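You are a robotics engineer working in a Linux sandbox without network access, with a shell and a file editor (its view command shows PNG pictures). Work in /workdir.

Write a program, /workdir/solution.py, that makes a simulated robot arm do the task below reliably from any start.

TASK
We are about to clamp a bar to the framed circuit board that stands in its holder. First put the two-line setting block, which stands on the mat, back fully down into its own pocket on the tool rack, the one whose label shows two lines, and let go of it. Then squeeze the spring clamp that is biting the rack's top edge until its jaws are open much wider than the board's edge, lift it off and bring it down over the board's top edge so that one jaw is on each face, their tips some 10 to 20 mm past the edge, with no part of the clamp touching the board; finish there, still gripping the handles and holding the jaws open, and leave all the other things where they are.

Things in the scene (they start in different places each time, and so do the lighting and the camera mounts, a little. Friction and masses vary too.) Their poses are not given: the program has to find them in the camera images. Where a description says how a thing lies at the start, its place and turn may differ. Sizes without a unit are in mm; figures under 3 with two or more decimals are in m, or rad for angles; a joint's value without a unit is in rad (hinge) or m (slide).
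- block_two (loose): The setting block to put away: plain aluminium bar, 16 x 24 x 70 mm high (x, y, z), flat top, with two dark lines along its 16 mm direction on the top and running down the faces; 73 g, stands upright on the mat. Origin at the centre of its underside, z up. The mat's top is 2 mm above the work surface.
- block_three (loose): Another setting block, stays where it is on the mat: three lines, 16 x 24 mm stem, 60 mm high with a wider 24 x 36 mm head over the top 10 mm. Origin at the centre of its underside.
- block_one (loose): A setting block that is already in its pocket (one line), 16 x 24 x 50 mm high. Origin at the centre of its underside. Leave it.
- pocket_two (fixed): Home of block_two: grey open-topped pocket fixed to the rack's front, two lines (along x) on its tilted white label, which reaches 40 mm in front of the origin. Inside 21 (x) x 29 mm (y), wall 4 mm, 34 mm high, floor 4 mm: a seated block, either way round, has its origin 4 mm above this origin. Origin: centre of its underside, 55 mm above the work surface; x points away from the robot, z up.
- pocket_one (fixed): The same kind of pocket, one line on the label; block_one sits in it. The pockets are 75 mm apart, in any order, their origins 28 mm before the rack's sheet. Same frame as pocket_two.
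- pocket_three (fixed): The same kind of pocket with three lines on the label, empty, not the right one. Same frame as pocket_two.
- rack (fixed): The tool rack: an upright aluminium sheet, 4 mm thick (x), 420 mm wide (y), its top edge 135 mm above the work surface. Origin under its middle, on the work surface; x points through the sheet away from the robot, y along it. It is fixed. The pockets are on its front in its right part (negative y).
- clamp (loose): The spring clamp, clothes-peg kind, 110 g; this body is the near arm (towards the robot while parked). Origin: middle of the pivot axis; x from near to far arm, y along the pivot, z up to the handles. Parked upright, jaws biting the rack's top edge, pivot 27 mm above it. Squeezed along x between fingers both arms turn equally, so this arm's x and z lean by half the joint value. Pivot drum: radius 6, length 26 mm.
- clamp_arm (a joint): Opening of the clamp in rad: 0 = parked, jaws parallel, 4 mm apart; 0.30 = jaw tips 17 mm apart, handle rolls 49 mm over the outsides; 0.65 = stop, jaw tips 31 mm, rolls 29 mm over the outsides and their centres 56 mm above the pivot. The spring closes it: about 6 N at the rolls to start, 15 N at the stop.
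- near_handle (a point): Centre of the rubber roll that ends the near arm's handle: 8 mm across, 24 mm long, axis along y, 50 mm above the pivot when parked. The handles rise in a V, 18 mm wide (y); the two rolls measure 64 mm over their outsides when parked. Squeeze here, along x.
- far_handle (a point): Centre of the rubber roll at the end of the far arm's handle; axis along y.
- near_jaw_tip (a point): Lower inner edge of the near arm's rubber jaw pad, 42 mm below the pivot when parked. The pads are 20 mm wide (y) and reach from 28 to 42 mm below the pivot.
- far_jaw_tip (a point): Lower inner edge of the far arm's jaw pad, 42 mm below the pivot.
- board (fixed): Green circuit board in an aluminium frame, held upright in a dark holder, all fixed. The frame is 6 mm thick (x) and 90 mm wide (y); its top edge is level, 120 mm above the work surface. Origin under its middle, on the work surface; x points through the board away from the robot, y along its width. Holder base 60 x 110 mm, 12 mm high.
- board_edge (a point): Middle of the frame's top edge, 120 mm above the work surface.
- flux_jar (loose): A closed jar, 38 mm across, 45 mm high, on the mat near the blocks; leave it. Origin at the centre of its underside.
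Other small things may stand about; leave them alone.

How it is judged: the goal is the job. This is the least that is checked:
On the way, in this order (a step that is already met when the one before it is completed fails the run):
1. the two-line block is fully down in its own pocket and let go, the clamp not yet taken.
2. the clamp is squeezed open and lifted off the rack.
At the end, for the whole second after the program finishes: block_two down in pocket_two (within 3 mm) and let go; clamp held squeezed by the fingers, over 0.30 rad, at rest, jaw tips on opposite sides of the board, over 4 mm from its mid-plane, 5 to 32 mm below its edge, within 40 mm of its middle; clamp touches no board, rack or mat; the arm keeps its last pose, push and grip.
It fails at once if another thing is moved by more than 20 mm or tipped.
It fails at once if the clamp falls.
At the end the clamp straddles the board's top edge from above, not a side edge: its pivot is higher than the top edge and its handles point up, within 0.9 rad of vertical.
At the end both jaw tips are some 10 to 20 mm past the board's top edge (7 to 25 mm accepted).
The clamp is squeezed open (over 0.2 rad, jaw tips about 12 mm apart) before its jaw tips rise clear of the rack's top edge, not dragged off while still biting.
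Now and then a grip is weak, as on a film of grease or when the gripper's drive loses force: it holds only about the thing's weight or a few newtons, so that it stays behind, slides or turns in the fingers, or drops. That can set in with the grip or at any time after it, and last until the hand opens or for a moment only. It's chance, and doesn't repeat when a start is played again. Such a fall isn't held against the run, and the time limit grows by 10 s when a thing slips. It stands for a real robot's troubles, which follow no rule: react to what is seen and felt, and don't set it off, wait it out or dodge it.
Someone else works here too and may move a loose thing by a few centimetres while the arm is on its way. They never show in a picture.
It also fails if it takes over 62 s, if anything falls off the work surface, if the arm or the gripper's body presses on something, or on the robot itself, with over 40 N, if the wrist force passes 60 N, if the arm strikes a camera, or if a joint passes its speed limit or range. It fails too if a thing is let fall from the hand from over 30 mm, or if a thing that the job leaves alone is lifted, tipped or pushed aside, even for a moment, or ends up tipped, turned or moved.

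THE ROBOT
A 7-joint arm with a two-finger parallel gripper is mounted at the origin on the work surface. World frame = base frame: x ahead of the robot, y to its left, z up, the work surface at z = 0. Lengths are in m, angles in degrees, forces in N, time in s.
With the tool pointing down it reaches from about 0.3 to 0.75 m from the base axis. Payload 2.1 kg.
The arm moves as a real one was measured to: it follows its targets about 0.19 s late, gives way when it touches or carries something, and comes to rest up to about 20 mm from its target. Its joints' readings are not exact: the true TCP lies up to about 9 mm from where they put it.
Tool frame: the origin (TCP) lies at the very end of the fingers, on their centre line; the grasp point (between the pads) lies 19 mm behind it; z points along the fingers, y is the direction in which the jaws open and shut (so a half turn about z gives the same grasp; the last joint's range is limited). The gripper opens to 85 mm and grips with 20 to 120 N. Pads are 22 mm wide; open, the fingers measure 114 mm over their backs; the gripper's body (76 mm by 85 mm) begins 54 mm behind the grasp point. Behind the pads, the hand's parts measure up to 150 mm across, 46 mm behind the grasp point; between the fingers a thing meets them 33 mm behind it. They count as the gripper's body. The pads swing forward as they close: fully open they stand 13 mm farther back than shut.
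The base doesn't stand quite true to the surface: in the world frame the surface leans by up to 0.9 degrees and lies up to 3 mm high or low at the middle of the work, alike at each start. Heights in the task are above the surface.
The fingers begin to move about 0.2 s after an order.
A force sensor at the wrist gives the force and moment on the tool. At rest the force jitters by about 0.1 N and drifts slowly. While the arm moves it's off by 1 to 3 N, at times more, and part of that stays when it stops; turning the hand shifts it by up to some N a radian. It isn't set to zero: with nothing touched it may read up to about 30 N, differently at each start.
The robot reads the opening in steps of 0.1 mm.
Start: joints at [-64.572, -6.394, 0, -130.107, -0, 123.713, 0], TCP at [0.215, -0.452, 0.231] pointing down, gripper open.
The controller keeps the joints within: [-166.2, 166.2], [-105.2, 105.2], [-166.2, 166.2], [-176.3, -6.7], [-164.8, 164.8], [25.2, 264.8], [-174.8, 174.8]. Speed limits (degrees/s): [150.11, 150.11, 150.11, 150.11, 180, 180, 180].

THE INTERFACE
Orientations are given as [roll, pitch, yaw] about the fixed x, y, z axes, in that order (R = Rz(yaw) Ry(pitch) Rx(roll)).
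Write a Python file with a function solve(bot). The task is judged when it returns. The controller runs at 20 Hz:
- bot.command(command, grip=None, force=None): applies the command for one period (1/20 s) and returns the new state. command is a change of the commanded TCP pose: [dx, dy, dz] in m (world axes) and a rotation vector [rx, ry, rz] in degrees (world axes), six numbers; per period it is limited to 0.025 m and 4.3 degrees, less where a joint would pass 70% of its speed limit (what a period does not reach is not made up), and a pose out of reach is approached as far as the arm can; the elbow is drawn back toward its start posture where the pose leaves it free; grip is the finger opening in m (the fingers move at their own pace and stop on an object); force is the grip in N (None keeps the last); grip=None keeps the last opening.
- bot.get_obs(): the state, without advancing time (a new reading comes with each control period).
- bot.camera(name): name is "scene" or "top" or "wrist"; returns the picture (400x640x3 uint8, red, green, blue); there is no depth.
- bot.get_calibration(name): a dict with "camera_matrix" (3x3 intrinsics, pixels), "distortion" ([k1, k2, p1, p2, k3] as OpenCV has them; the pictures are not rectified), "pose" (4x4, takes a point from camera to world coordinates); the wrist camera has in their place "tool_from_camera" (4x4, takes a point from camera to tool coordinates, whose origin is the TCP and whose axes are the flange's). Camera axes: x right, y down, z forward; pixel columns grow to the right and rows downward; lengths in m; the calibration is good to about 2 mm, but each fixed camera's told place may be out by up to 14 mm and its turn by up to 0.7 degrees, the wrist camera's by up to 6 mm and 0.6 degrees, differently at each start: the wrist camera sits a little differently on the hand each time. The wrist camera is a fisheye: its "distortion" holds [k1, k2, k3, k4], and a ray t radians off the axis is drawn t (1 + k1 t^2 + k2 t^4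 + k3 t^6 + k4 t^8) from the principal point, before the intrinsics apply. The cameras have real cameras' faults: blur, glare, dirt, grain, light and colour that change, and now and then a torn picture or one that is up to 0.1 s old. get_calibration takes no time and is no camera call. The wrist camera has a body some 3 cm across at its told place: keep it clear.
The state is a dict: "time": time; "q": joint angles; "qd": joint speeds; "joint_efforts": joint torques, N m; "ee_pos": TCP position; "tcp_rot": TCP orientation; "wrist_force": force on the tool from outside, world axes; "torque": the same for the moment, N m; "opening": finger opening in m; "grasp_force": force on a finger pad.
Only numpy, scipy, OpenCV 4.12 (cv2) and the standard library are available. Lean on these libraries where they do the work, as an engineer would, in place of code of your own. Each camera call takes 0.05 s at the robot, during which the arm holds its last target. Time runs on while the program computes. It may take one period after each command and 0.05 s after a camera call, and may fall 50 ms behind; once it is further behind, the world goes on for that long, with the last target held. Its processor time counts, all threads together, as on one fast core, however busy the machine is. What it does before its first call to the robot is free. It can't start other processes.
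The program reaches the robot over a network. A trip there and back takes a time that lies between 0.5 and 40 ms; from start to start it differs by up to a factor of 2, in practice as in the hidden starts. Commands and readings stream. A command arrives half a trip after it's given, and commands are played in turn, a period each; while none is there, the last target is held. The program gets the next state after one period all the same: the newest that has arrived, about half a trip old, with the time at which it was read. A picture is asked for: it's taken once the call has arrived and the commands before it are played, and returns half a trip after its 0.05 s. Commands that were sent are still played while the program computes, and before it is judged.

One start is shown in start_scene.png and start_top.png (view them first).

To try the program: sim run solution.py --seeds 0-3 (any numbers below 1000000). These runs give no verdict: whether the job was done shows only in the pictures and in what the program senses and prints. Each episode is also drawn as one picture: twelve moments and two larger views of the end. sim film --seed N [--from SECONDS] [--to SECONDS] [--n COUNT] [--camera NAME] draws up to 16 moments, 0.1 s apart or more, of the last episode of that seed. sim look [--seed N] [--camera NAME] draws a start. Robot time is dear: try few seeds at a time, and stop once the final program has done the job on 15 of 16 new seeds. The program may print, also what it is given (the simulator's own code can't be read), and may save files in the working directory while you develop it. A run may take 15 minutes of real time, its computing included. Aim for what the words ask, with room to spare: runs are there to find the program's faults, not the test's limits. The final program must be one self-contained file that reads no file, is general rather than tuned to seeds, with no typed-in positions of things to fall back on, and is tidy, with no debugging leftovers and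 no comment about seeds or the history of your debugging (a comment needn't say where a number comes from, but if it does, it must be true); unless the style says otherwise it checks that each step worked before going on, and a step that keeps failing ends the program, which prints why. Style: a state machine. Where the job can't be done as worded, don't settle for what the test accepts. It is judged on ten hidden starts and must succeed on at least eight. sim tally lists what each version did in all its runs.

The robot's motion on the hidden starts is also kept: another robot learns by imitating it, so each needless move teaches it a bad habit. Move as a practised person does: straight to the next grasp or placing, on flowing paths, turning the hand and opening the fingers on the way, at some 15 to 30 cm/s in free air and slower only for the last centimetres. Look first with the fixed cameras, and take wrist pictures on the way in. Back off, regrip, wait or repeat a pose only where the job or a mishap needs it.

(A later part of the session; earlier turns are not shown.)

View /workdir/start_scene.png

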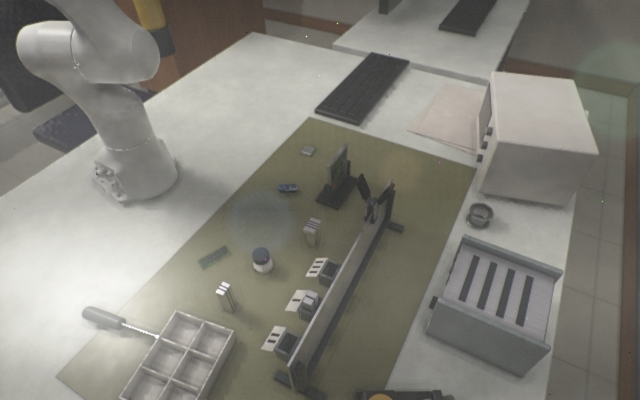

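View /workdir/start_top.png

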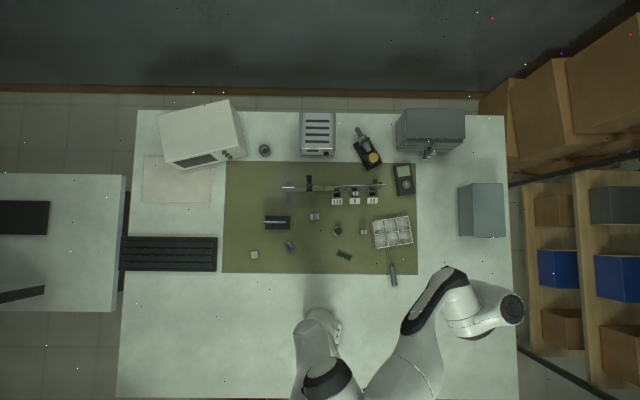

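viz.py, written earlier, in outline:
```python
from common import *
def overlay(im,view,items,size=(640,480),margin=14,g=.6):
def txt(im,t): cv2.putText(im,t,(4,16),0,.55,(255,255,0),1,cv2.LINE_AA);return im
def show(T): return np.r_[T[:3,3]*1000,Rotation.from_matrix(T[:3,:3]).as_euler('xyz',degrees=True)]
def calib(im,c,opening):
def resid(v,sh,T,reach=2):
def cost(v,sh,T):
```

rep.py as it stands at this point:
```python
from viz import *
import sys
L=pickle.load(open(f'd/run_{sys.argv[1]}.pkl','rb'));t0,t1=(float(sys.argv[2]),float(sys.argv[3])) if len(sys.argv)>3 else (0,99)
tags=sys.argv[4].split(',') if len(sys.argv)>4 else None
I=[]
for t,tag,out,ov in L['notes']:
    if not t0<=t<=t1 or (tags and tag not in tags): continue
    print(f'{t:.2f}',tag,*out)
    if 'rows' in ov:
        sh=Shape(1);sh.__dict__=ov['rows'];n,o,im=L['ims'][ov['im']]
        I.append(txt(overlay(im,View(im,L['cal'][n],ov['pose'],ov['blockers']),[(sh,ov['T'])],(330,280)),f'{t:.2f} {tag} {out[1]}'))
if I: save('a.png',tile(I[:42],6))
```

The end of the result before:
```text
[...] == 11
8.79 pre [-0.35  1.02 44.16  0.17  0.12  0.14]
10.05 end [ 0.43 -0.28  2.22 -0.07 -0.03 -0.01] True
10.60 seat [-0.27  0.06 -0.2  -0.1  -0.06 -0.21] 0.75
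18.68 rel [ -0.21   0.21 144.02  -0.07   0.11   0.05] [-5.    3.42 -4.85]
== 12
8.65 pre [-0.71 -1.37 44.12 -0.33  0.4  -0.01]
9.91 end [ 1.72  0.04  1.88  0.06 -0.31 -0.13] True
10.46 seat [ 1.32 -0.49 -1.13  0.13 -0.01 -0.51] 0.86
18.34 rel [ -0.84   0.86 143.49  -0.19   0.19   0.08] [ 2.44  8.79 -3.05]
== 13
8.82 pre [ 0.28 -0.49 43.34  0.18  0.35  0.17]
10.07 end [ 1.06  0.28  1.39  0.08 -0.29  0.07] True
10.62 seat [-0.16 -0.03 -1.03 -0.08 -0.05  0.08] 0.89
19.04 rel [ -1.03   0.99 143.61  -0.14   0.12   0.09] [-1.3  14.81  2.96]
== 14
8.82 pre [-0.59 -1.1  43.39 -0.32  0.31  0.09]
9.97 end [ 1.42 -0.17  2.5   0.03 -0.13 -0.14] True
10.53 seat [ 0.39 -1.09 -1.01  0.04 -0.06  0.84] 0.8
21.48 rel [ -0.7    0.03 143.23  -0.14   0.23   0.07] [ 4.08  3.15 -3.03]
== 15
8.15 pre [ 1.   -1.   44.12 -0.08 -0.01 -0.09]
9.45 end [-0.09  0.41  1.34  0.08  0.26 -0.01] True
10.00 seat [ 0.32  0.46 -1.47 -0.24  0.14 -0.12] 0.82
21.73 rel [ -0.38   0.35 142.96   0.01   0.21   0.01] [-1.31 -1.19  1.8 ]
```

```bash
cd /workdir; cat > obs.py <<'E'
from viz import *
import sys
L=pickle.load(open(f'd/run_{sys.argv[1]}.pkl','rb'));t0,t1=float(sys.argv[2]),float(sys.argv[3])
for o,(l,tr,k) in zip(L['obs'],L['ticks']):
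    if t0<=o['time']<=t1: print(f"{o['time']:.2f}",o['ee_pos']*1e3,(l[:3,3]*1e3),o['wrist_force'],round(o['opening']*1e3,1),round(o['grasp_force'],1),k or '')
E
python3 obs.py 4 6.0 7.8; python3 rep.py 4 6 9; python3 obs.py 14 13.6 15.3; python3 rep.py 14 13 18 held0,inhand,clamp; python3 rep.py 15 13 18 held0,inhand,clamp; python3 rep.py 1 8.5 11; python3 rep.py 5 8.5 11; sim film --seed 4 --from 6.5 --to 9 --n 12 --camera wrist
```

```text
6.00 [443.33 123.89  41.47] [442.13 122.83  42.23] [-7.38 -0.77 -2.46] 48.0 0.0 
6.05 [444.05 124.19  42.79] [442.13 122.83  42.23] [-6.96 -0.34 -2.4 ] 48.0 0.0 
6.10 [444.52 124.24  43.8 ] [442.13 122.83  42.22] [-7.24 -0.32 -2.12] 48.0 0.0 
6.15 [444.62 124.02  44.39] [442.13 122.83  42.22] [-7.12 -0.51 -2.32] 48.0 0.0 
6.20 [444.31 123.57  44.45] [442.13 122.83  42.22] [-7.14 -0.39 -1.86] 48.0 0.0 
6.25 [443.69 122.98  43.98] [442.13 122.83  42.22] [-7.3  -0.56 -2.19] 48.0 0.0 
6.30 [442.97 122.4   43.44] [442.13 122.83  42.22] [-7.59 -0.85 -2.11] 48.0 0.0 {'grip': 0, 'force': 60}
6.35 [442.32 121.97  42.94] [442.13 122.83  42.22] [-7.78 -1.14 -2.26] 48.0 0.0 
6.40 [441.91 121.7   42.55] [442.13 122.83  42.22] [-7.36 -1.06 -2.07] 48.0 0.0 
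6.45 [441.68 121.63  42.26] [442.13 122.83  42.22] [-7.39 -0.78 -2.37] 48.0 0.0 
6.50 [441.58 121.67  42.12] [442.13 122.83  42.22] [-7.38 -0.6  -2.44] 42.1 0.0 
6.55 [441.49 121.73  42.01] [442.13 122.83  42.22] [-7.26 -0.77 -2.29] 34.7 0.0 
6.60 [441.41 121.82  41.94] [442.13 122.83  42.22] [-6.4  -0.23 -1.67] 27.3 0.1 
6.65 [441.64 121.93  42.23] [442.13 122.83  42.22] [-6.31 -0.63 -1.73] 23.1 59.2 
6.70 [441.55 121.94  42.13] [442.13 122.83  42.22] [-7.64 -1.23  0.01] 23.1 59.7 
6.75 [441.5  121.91  42.06] [442.13 122.83  42.22] [-7.64 -0.97  1.91] 23.1 59.9 
6.80 [441.5  121.92  42.06] [442.13 122.83  43.97] [-7.66 -0.92  2.4 ] 23.1 59.9 
6.91 [441.52 122.1   42.18] [442.12 122.82  47.47] [-6.85 -0.6  -3.08] 23.8 14.0 
6.96 [441.42 122.34  42.14] [442.1  122.8   52.72] [-7.17 -0.71 -3.01] 23.9 8.8 
7.01 [441.15 122.65  42.42] [442.07 122.77  59.72] [-7.3  -0.51 -3.46] 23.9 8.3 
7.06 [440.84 122.67  43.52] [442.04 122.74  68.47] [-7.6  -0.72 -3.61] 23.9 8.0 
7.11 [440.95 122.4   45.94] [441.99 122.69  78.97] [-7.56 -0.59 -4.38] 23.9 7.4 
7.16 [441.33 122.01  50.02] [441.94 122.63  91.22] [-7.17 -0.95 -4.27] 23.9 6.5 
7.26 [441.76 121.45  63.59] [441.98 122.55 104.34] [-7.31 -0.73 -3.16] 23.9 4.5 
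7.31 [442.2  121.45  72.37] [442.03 122.49 116.56] [-6.38 -0.62 -2.76] 23.3 6.9 
7.36 [442.47 121.61  81.93] [442.61 121.08 127.77] [-7.23 -0.97 -2.89] 15.8 0.0 
7.41 [443.03 121.86  92.7 ] [442.87 120.46 140.52] [-7.36 -0.46 -3.39] 7.7 0.0 {'grip': 0.085, 'force': None}
7.46 [444.03 121.72 104.48] [442.83 120.53 154.37] [-7.41  0.12 -2.31] 0.7 0.0 
7.51 [445.25 121.13 117.08] [442.8  120.61 167.3 ] [-7.15 -0.83 -2.28] 0.0 0.0 
7.56 [446.38 120.48 130.34] [442.77 120.68 179.33] [-6.89 -0.55 -2.03] 0.0 0.0 
7.61 [447.24 119.9  143.98] [442.75 120.74 190.45] [-6.86 -0.6  -1.49] 5.9 0.0 
7.66 [447.68 119.54 157.69] [442.72 120.8  200.66] [-6.59  0.2  -1.67] 13.3 0.0 
7.71 [447.73 119.43 171.07] [442.7  120.85 209.95] [-5.99 -0.82 -1.07] 20.8 0.0 
7.76 [447.4  119.55 183.86] [442.68 120.9  218.32] [-6.52 -1.31 -1.48] 28.3 0.0 
6.75 held0 [ -0.03   0.    42.84 180.    -0.11   0.  ] 0.023084 59.87058341503143
6.75 #   6.8 s  carry_block
6.86 inhand [  0.89  -0.56  43.95 179.97   1.01   0.01] 0.76 0.76
7.21 inhand [  1.16  -0.4   45.39 179.98   1.76  -0.01] 0.73 0.73
7.36 #   7.4 s  search_block
8.21 # Stopped: block lost
13.63 [572.35 108.99 186.1 ] [572.63 109.11 188.15] [ 4.04  3.27 -1.64] 85.0 0.0 
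13.68 [572.46 108.97 186.53] [572.63 109.11 188.13] [ 4.11  3.21 -2.  ] 85.0 0.0 
13.73 [572.64 108.97 187.21] [572.63 109.11 188.13] [ 4.12  3.1  -1.93] 85.0 0.0 {'grip': 0, 'force': 40}
13.78 [572.83 108.95 187.97] [572.63 109.11 188.13] [ 4.18  3.44 -1.84] 85.0 0.0 
13.83 [573.05 108.94 188.74] [572.63 109.11 188.13] [ 4.22  3.17 -2.  ] 85.0 0.0 
13.88 [573.2  108.92 189.36] [572.63 109.11 188.13] [ 3.98  3.14 -1.63] 85.0 0.0 
13.93 [573.32 108.87 189.84] [572.63 109.11 188.13] [ 4.11  3.34 -1.69] 79.5 0.0 
13.98 [573.39 108.87 190.13] [572.63 109.11 188.13] [ 4.18  3.44 -1.68] 72.7 0.0 
14.03 [573.42 108.85 190.27] [572.63 109.11 188.13] [ 3.24  3.36 -1.41] 65.8 0.4 
14.08 [573.43 108.88 190.32] [572.63 109.11 188.13] [ 3.91  3.34 -3.04] 58.6 7.4 
14.13 [573.31 108.87 190.2 ] [572.63 109.11 188.13] [ 4.13  3.25 -3.02] 51.2 9.4 
14.18 [573.26 108.82 190.15] [572.63 109.11 188.13] [ 4.12  3.43 -3.07] 43.5 11.3 
14.23 [573.23 108.83 190.11] [572.63 109.11 188.13] [ 4.2   3.55 -3.  ] 35.6 13.1 
14.28 [573.25 108.8  190.13] [572.63 109.11 188.13] [ 4.16  3.43 -3.3 ] 27.7 24.9 
14.33 [573.25 108.74 190.12] [572.63 109.11 188.13] [ 4.32  3.34 -3.05] 26.9 41.9 
14.38 [573.26 108.73 190.11] [572.63 109.11 188.13] [ 4.43  3.39 -3.08] 26.9 41.9 
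14.43 [573.26 108.73 190.11] [572.63 109.11 188.13] [ 4.22  3.28 -3.05] 26.9 41.9 
14.53 [573.26 108.68 190.11] [572.63 109.11 188.13] [ 4.15  3.37 -3.21] 26.9 41.9 {'grip': 0.085, 'force': None}
14.58 [573.26 108.68 190.13] [572.63 109.11 188.13] [ 4.23  3.38 -3.18] 26.9 41.9 
14.63 [573.25 108.68 190.09] [572.63 109.11 188.13] [ 4.26  3.26 -3.27] 26.9 41.9 
14.68 [573.26 108.67 190.1 ] [572.63 109.11 188.13] [ 4.38  3.45 -3.05] 26.9 41.9 
14.73 [573.25 108.64 190.08] [572.63 109.11 188.13] [ 4.11  3.39 -3.01] 32.8 12.9 
14.78 [573.25 108.64 190.08] [572.63 109.11 188.13] [ 4.26  3.31 -2.99] 40.3 11.1 
14.83 [573.28 108.62 190.11] [572.63 109.11 188.13] [ 4.2   3.4  -2.95] 47.7 9.3 
14.88 [573.26 108.64 190.09] [572.63 109.11 188.13] [ 4.27  3.29 -2.94] 55.0 7.3 
14.93 [573.26 108.58 190.08] [572.63 109.11 188.13] [ 4.22  3.29 -3.04] 62.4 5.2 
14.98 [573.27 108.61 190.1 ] [572.63 109.11 188.13] [ 4.55  3.32 -1.62] 69.5 0.0 
15.03 [573.27 108.59 190.11] [572.63 109.11 188.13] [ 4.21  3.29 -1.83] 76.2 0.0 
15.08 [573.3  108.57 190.15] [572.63 109.11 188.13] [ 4.21  3.13 -1.77] 82.7 0.0 
15.13 [573.3  108.61 190.18] [572.63 109.11 188.13] [ 4.27  3.36 -1.91] 84.9 0.0 
15.18 [573.29 108.59 190.16] [572.63 109.11 188.13] [ 4.27  3.33 -1.91] 85.0 0.0 
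15.23 [573.29 108.59 190.14] [572.63 109.11 188.13] [ 4.11  3.29 -1.8 ] 85.0 0.0 
15.28 [573.29 108.58 190.14] [572.63 109.11 189.88] [ 4.25  3.24 -1.71] 85.0 0.0 
14.43 held0 [  -0.54    0.     37.96 -179.88    0.    -90.  ] 0.026912 41.86703145503998
14.48 inhand [  -0.85   -0.13   37.9  -179.37   -0.01  -90.  ] 0.34 0.34
15.33 clamp [572.58 108.41 163.1   -1.02  -0.46   4.58] 0.64
15.68 clamp [572.66 108.17 162.86  -0.98  -0.54   4.77] 0.57
16.09 clamp [572.69 107.59 162.52  -0.98  -0.39   4.81] 0.61
17.59 held0 [  -0.15    0.     36.87 -179.94    0.    -90.  ] 0.026912 42.09638714790344
17.64 inhand [ -1.52   0.69  37.69 179.91  -0.06 -90.03] 0.45 0.48
17.99 inhand [ -1.39   0.8   38.18 179.56  -0.08 -90.02] 0.42 0.43
14.52 held0 [  -0.91    0.     36.76 -179.73    0.    -90.  ] 0.026796 42.170968651771545
14.57 inhand [  -1.69    0.24   36.44 -179.67   -0.04  -89.97] 0.33 0.33
15.47 clamp [584.34 136.05 160.64  -1.42  -0.99  -6.1 ] 0.62
15.82 clamp [584.5  135.49 160.21  -1.66  -1.21  -5.99] 0.58
16.27 clamp [584.44 134.86 160.17  -1.8   -1.09  -5.98] 0.56
17.82 held0 [   0.04    0.     36.64 -179.97    0.    -90.  ] 0.026796 42.136128544807434
17.88 inhand [  -1.2     0.36   36.8  -179.85   -0.07  -89.98] 0.44 0.41
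8.97 inhand [ -2.15  -0.53  50.68 179.85   0.6   -0.03] 0.72 0.72
8.97 rack [611.58 -22.1    1.25  -1.1   -0.5    6.5 ] 0.8
9.22 pre [ 0.34 -0.58 42.83 -0.22 -0.29 -0.01]
9.28 lower 150.27840121641609 -0.17587888430256893 -0.25631884906218705
9.32 lower 150.6082660742056 0.554487918201084 -0.0868679903849312
9.38 lower 150.5370832560127 0.060925792910996535 -0.2542992080451778
9.43 lower 150.13531044911198 0.05301920407423477 -0.7138210546262513
9.47 lower 149.3410373183225 0.2368017699567777 0.18356404151828598
9.53 lower 148.0301793377883 0.12081358413814014 1.3721723518813067
9.57 lower 146.2224823756779 0.6180869754431133 2.0639416806648714
9.62 lower 144.01322114964256 0.6291279904834761 2.3541467455200915
9.68 lower 141.4128796679808 0.015074442622601936 2.253271554745057
9.72 lower 138.40014845163188 0.07432554122732915 1.7400066292782568
9.78 lower 135.14372238502946 0.38890115762877286 0.9830468535530212
9.82 lower 131.76321433907253 0.15520559863399708 0.10200509846713945
9.88 lower 128.4921622400762 0.06378080918548612 -0.6695807096650241
9.93 lower 125.3834142063103 -0.3462148532940392 -1.2788624525749692
9.97 lower 122.57020383457514 -0.488203851554168 -1.5926065334643802
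10.03 lower 120.07640994172003 -0.2042945816005064 -1.5869341354859818
10.07 lower 117.85522127879833 -0.018096613693782793 -1.3086565075900725
10.12 lower 115.80242409052354 0.2589284907648146 -0.8619874050677379
10.18 lower 113.81978873590153 0.24056320193169256 -0.34515646892063767
10.22 lower 111.87975463833527 -0.013876575216636766 0.2142757242414861
10.28 lower 109.8840670285317 0.0016284196569582576 0.7180544051026139
10.32 lower 108.02545092604018 0.048695859072592995 1.3473143011254045
10.38 lower 106.3815674608256 -0.13452119791998518 1.196156435019455
10.43 lower 105.61792702191869 1.6617671001681456 1.3281513555777473
10.47 lower 105.65220490871702 1.7533212975718215 1.899810458055179
10.53 lower 105.68094653983896 1.7879832209296243 2.2509808185845888
10.57 lower 105.65805283822571 2.4598563071371546 2.4215443546158206
10.62 lower 105.65473709558434 2.3897599819165394 2.5343029545611406
10.68 inhand [ -0.68  -0.68  50.56 179.91   0.54  -0.02] 0.66 0.66
10.68 end [ 2.03 -0.05 -1.19 -0.01  0.02 -0.04] False
8.81 inhand [ -1.57  -0.53  47.79 179.95   0.58   0.01] 0.72 0.73
8.81 rack [544.17 -53.04  -0.25  -0.86  -0.3    0.06] 0.77
8.81 pre [-0.76  0.62 44.64  0.09  0.22  0.06]
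8.86 lower 148.45138197125544 -0.34442777777009104 0.9352041675326495
8.91 lower 148.5118539017886 -0.18953937598590231 0.9999569574048184
8.96 lower 148.37046337051714 0.25511954821196325 0.8611349417367575
9.01 lower 147.74382999363283 0.24724707263278622 1.110744877047376
9.06 lower 146.449786954547 0.28989240149348916 0.6929451501564154
9.11 lower 144.48916978272192 0.37177767783388926 1.232266213609945
9.16 lower 142.04911375551256 0.45680685519323694 1.292148421676187
9.21 lower 139.26436376816517 -0.1518613211717632 1.007336669600678
9.26 lower 136.3097361943285 -0.03799401187290519 0.5526473310321356
9.31 lower 133.24092358705016 0.04113375600802405 -0.016227040982752516
9.36 lower 130.2166102657962 0.045593284800879985 -0.5406021269783456
9.41 lower 127.29163752983327 -0.7004465454501676 -0.9656366276888373
9.46 lower 124.5407364844326 -0.40446806752387454 -1.2165994378442875
9.51 lower 121.98176732570714 -0.2635420494363374 -1.2756303613327968
9.56 lower 119.5803986047714 -0.18646156322317564 -1.1770608470419304
9.61 lower 117.30049500173138 0.38192608394199823 -0.957026214867901
9.66 lower 115.10889768990899 0.21254211254193667 -0.6486852914921876
9.71 lower 112.93336882278406 -0.034526129572571396 -0.32427592344022593
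9.76 lower 110.7264290901335 0.1857212532348691 -0.03127742094252706
9.81 lower 108.46186870884672 0.03125341137515836 0.2041004328769136
9.86 lower 106.24657899972458 -0.03114919350809897 0.48874895879466584
9.91 lower 104.30066756809283 1.7101414656348668 0.9554419993629409
9.96 lower 103.15979564711316 1.823820991631752 1.262132761703172
10.01 lower 102.65588043562529 1.8873305164236531 1.6267551602073134
10.06 lower 102.49354497447034 1.8375814698817314 1.9855422650475463
10.11 lower 102.466773979035 1.6472406840538794 2.271444809209322
10.16 lower 102.48349278240435 1.8396854969144567 2.4757677363369397
10.22 inhand [ -2.75  -0.76  46.14 179.96  -0.52  -0.  ] 0.62 0.63
10.22 end [-0.71  0.12  0.4  -0.06  1.05  0.07] False
10.72 #  10.7 s  leave_block
10.77 seat [-1.11 -0.45 -1.21 -0.15 -0.06 -0.08] 0.69
10.77 #  10.8 s  reach_clamp
picture: /workdir/pics/part_0_4.png
```

```bash
cd /workdir; python3 rep.py 1 4 11.3 block,held0,inhand,seat; cp a.png b.png;  python3 rep.py 5 4 11 block,held0,inhand,seat; cp a.png c.png; python3 rep.py 14 14 22 inhand,board,clamp; python3 -c "
import cv2,numpy as np
cv2.imwrite('b.png',np.vstack([cv2.imread('b.png'),cv2.imread('c.png')]))"
```

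View /workdir/b.png

View /workdir/a.png

View /workdir/pics/part_0_4.png

```text
4.51 block [481.09  35.79   0.75  -0.24  -0.21  12.7 ] 0.58
5.91 held0 [ -3.91   0.    46.98 180.    -0.52   0.  ] 0.022852 59.46911036968231
6.01 inhand [ -2.11  -0.61  50.71 179.92   0.54  -0.02] 0.68 0.68
6.38 inhand [ -1.99  -0.6   50.91 179.86   0.56  -0.03] 0.67 0.67
6.76 inhand [ -2.01  -0.52  50.76 179.83   0.65  -0.03] 0.69 0.69
7.12 inhand [ -2.03  -0.52  50.64 179.83   0.66  -0.03] 0.72 0.71
7.47 inhand [ -2.    -0.55  50.79 179.86   0.62  -0.04] 0.69 0.69
7.82 inhand [ -1.97  -0.55  50.73 179.86   0.61  -0.03] 0.68 0.68
8.18 inhand [ -2.09  -0.59  50.89 179.87   0.53  -0.03] 0.68 0.68
8.97 inhand [ -2.15  -0.53  50.68 179.85   0.6   -0.03] 0.72 0.72
10.68 inhand [ -0.68  -0.68  50.56 179.91   0.54  -0.02] 0.66 0.66
11.22 seat [-1.87 -0.84 -0.8  -0.12 -0.02 -0.15] 0.75
4.45 block [440.7   48.5    0.88  -0.08  -0.01 -25.1 ] 0.71
5.90 held0 [ -3.79   0.    47.1  180.    -0.72   0.  ] 0.022852 59.13907527923584
6.00 inhand [ -1.76  -0.47  47.74 179.97   0.54   0.02] 0.73 0.73
6.35 inhand [ -1.62  -0.44  47.63 179.94   0.56   0.01] 0.73 0.74
6.71 inhand [ -1.47  -0.48  47.7  179.96   0.7    0.  ] 0.7 0.7
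7.06 inhand [ -1.47  -0.52  47.96 179.96   0.6    0.  ] 0.68 0.68
7.41 inhand [ -1.4   -0.56  48.14 179.96   0.55  -0.  ] 0.72 0.72
7.76 inhand [ -1.55  -0.54  47.94 179.96   0.5    0.01] 0.68 0.69
8.11 inhand [ -1.61  -0.5   47.82 179.95   0.55   0.01] 0.71 0.72
8.81 inhand [ -1.57  -0.53  47.79 179.95   0.58   0.01] 0.72 0.73
10.22 inhand [ -2.75  -0.76  46.14 179.96  -0.52  -0.  ] 0.62 0.63
10.77 seat [-1.11 -0.45 -1.21 -0.15 -0.06 -0.08] 0.69
14.48 inhand [  -0.85   -0.13   37.9  -179.37   -0.01  -90.  ] 0.34 0.34
15.33 clamp [572.58 108.41 163.1   -1.02  -0.46   4.58] 0.64
15.68 clamp [572.66 108.17 162.86  -0.98  -0.54   4.77] 0.57
16.09 clamp [572.69 107.59 162.52  -0.98  -0.39   4.81] 0.61
17.64 inhand [ -1.52   0.69  37.69 179.91  -0.06 -90.03] 0.45 0.48
17.99 inhand [ -1.39   0.8   38.18 179.56  -0.08 -90.02] 0.42 0.43
18.34 inhand [ -1.18   0.72  38.87 179.63  -0.06 -90.02] 0.43 0.45
18.69 inhand [ -1.35   0.71  38.03 179.72  -0.07 -90.02] 0.48 0.5
19.05 inhand [ -1.19   0.75  38.88 179.67  -0.09 -90.03] 0.56 0.56
19.05 board [492.94 282.04  -3.02  -1.05  -0.65 -12.95] 0.58 top [492.1  284.5  116.95]
19.41 inhand [ -1.16   0.74  38.75 179.65  -0.09 -90.03] 0.55 0.56
19.41 board [495.27 281.56  -2.08  -0.67  -1.11 -13.33] 0.67 top [493.33 283.46 117.88]
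19.87 inhand [ -1.21   0.79  38.68 179.66  -0.09 -90.03] 0.59 0.6
19.87 board [495.84 282.52  -1.13  -0.4   -1.23 -13.3 ] 0.72 top [493.52 283.92 118.83]
20.23 inhand [ -1.14   0.7   38.8  179.66  -0.08 -90.03] 0.61 0.62
20.57 inhand [ -1.17   0.76  38.76 179.7   -0.08 -90.03] 0.6 0.6
20.93 inhand [ -1.05   0.7   38.85 179.6   -0.08 -90.03] 0.52 0.52
21.28 inhand [ -1.24   0.76  38.72 179.99  -0.09 -90.03] 0.53 0.53
21.48 inhand [ -1.16   0.79  38.72 179.64  -0.07 -90.03] 0.51 0.52
21.48 board [496.09 283.16  -0.61  -0.26  -1.28 -13.46] 0.67 top [493.6  284.31 119.36]
```

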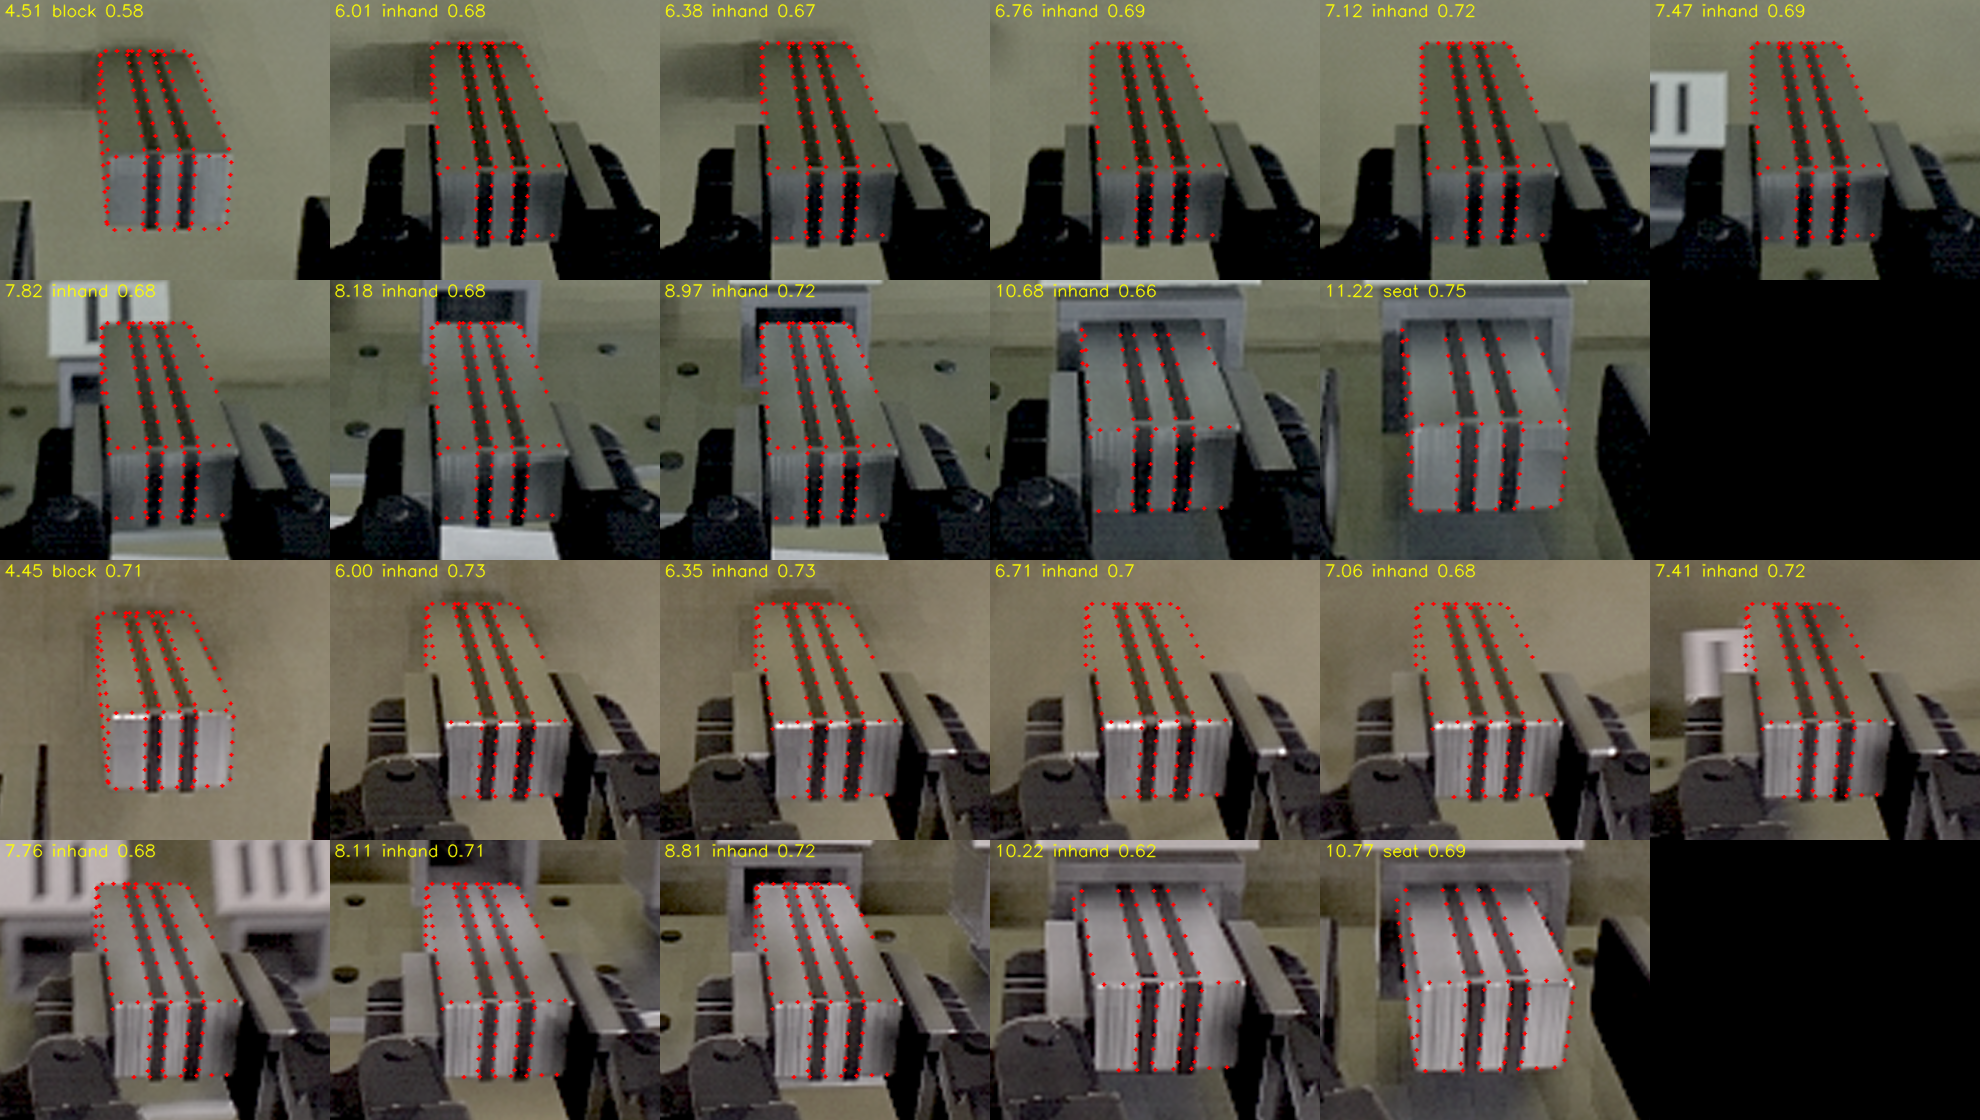

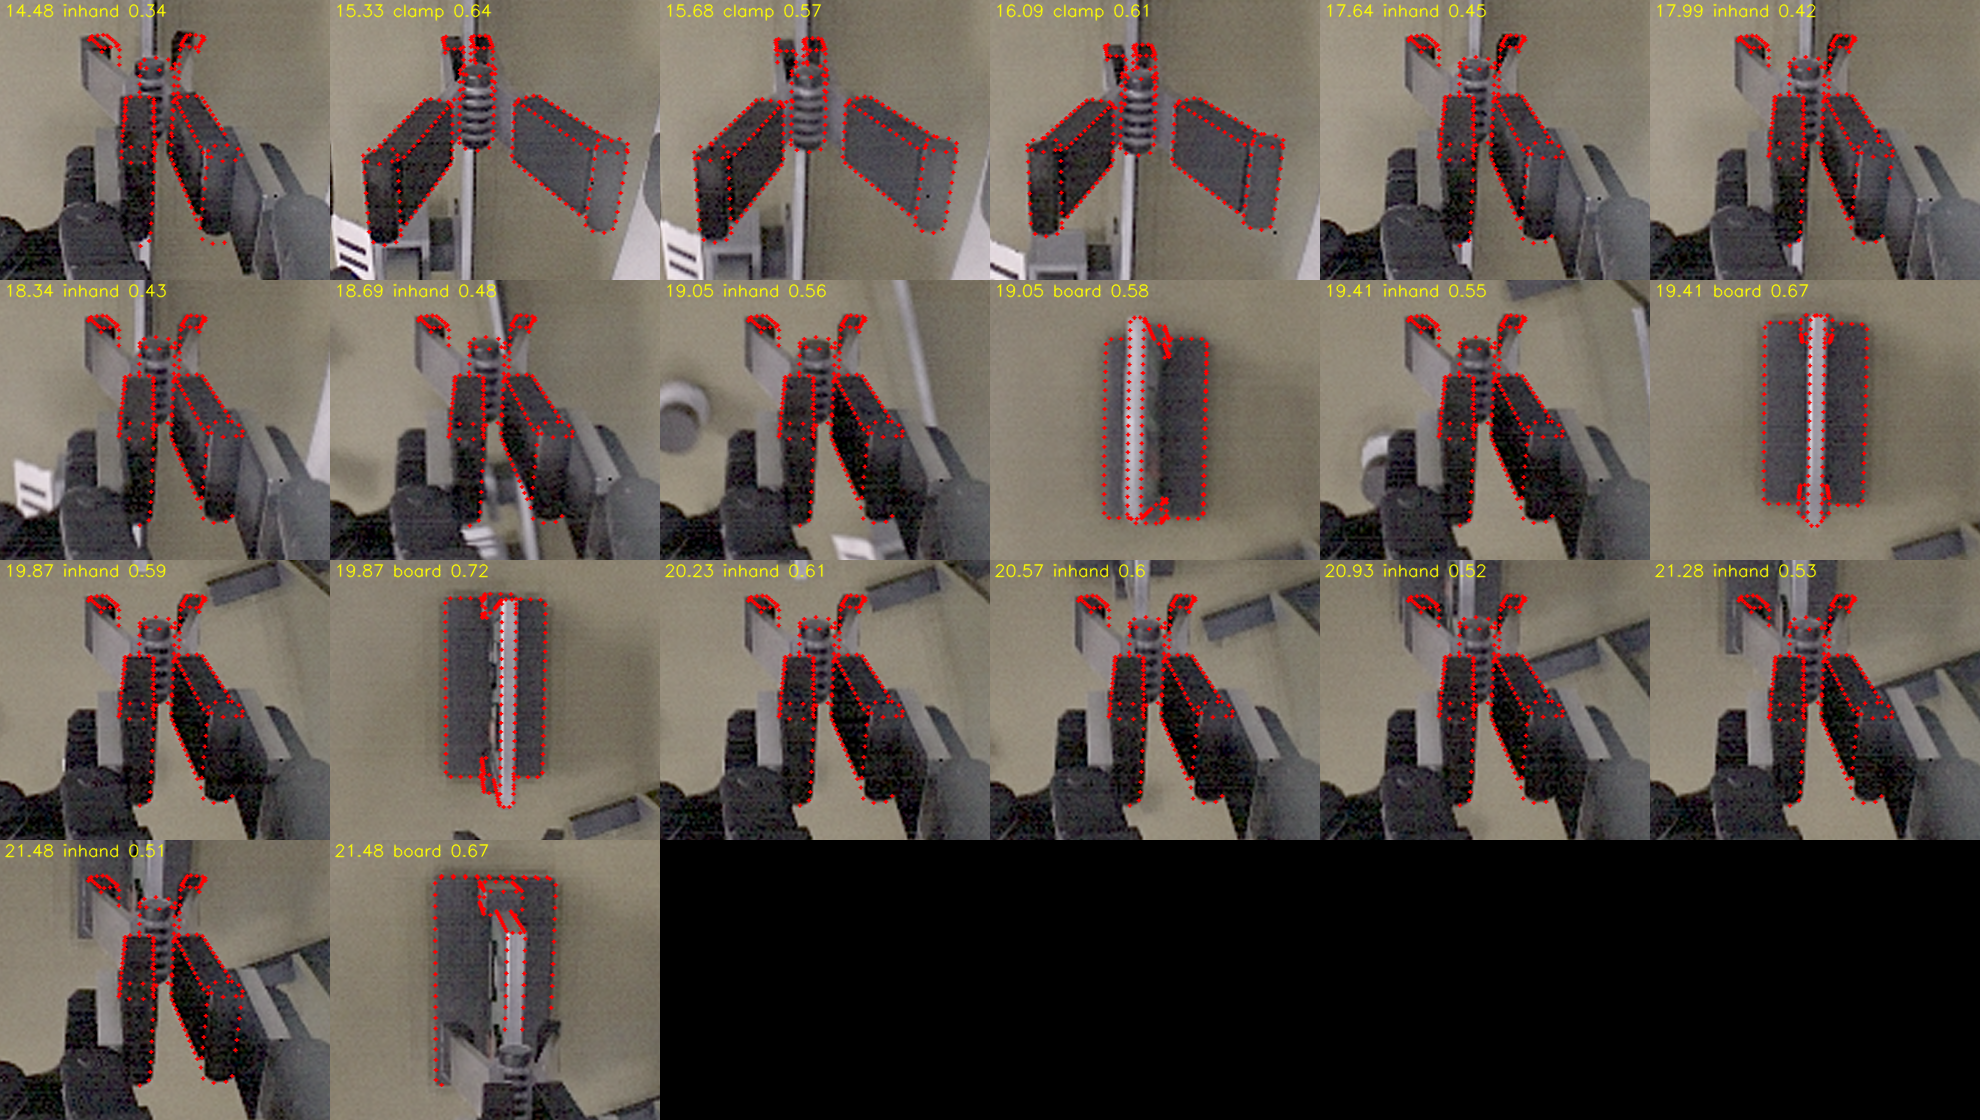

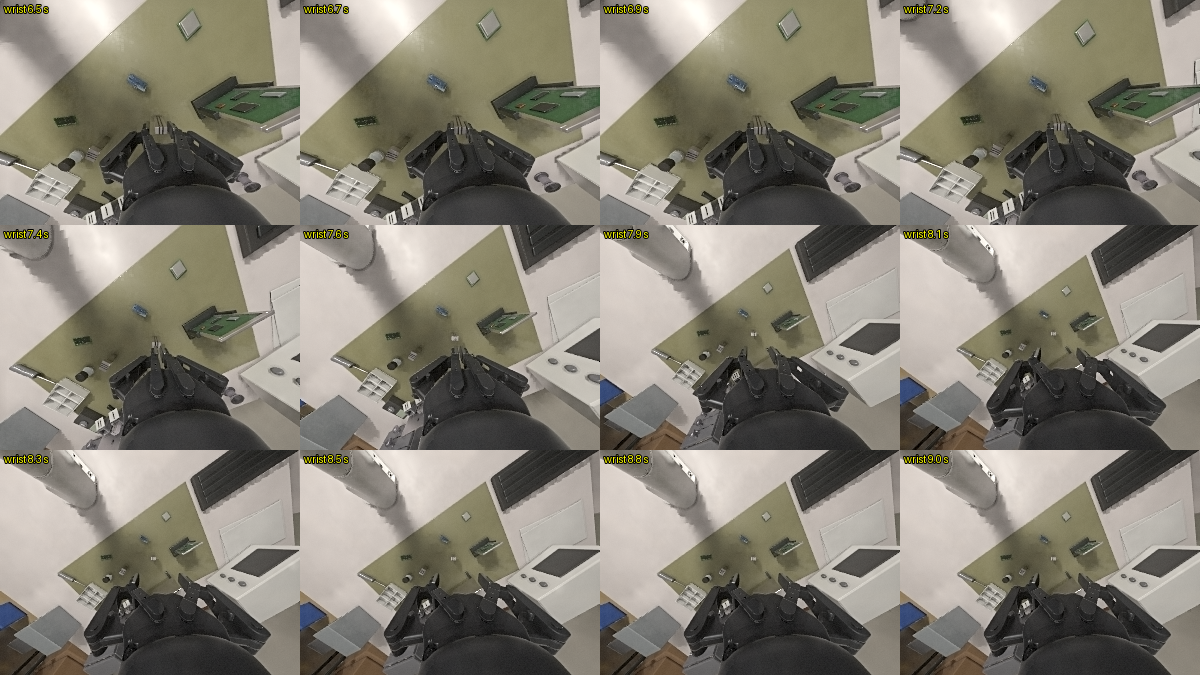

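```bash
cd /workdir; cat > trk.py <<'E'
from viz import *
import sys
L=pickle.load(open(f'd/run_{sys.argv[1]}.pkl','rb'))
t=np.array([o['time'] for o in L['obs']]);P=np.array([o['ee_pos'] for o in L['obs']])*1e3;R=np.array([l[0][:3,3] for l in L['ticks']])*1e3;C=np.array([l[1][:3] for l in L['ticks']])*1e3
Rd=np.stack([np.interp(t-.2,t,R[:,j]) for j in range(3)],1);V=np.gradient(P,t,axis=0)
save('a.png',plot([[(P-Rd)[:,j],C[:,j],V[:,j]/20] for j in range(3)]+[[np.linalg.norm(V,axis=1)/20]],t,16,H=300))
E
python3 trk.py 5
```

View /workdir/a.png

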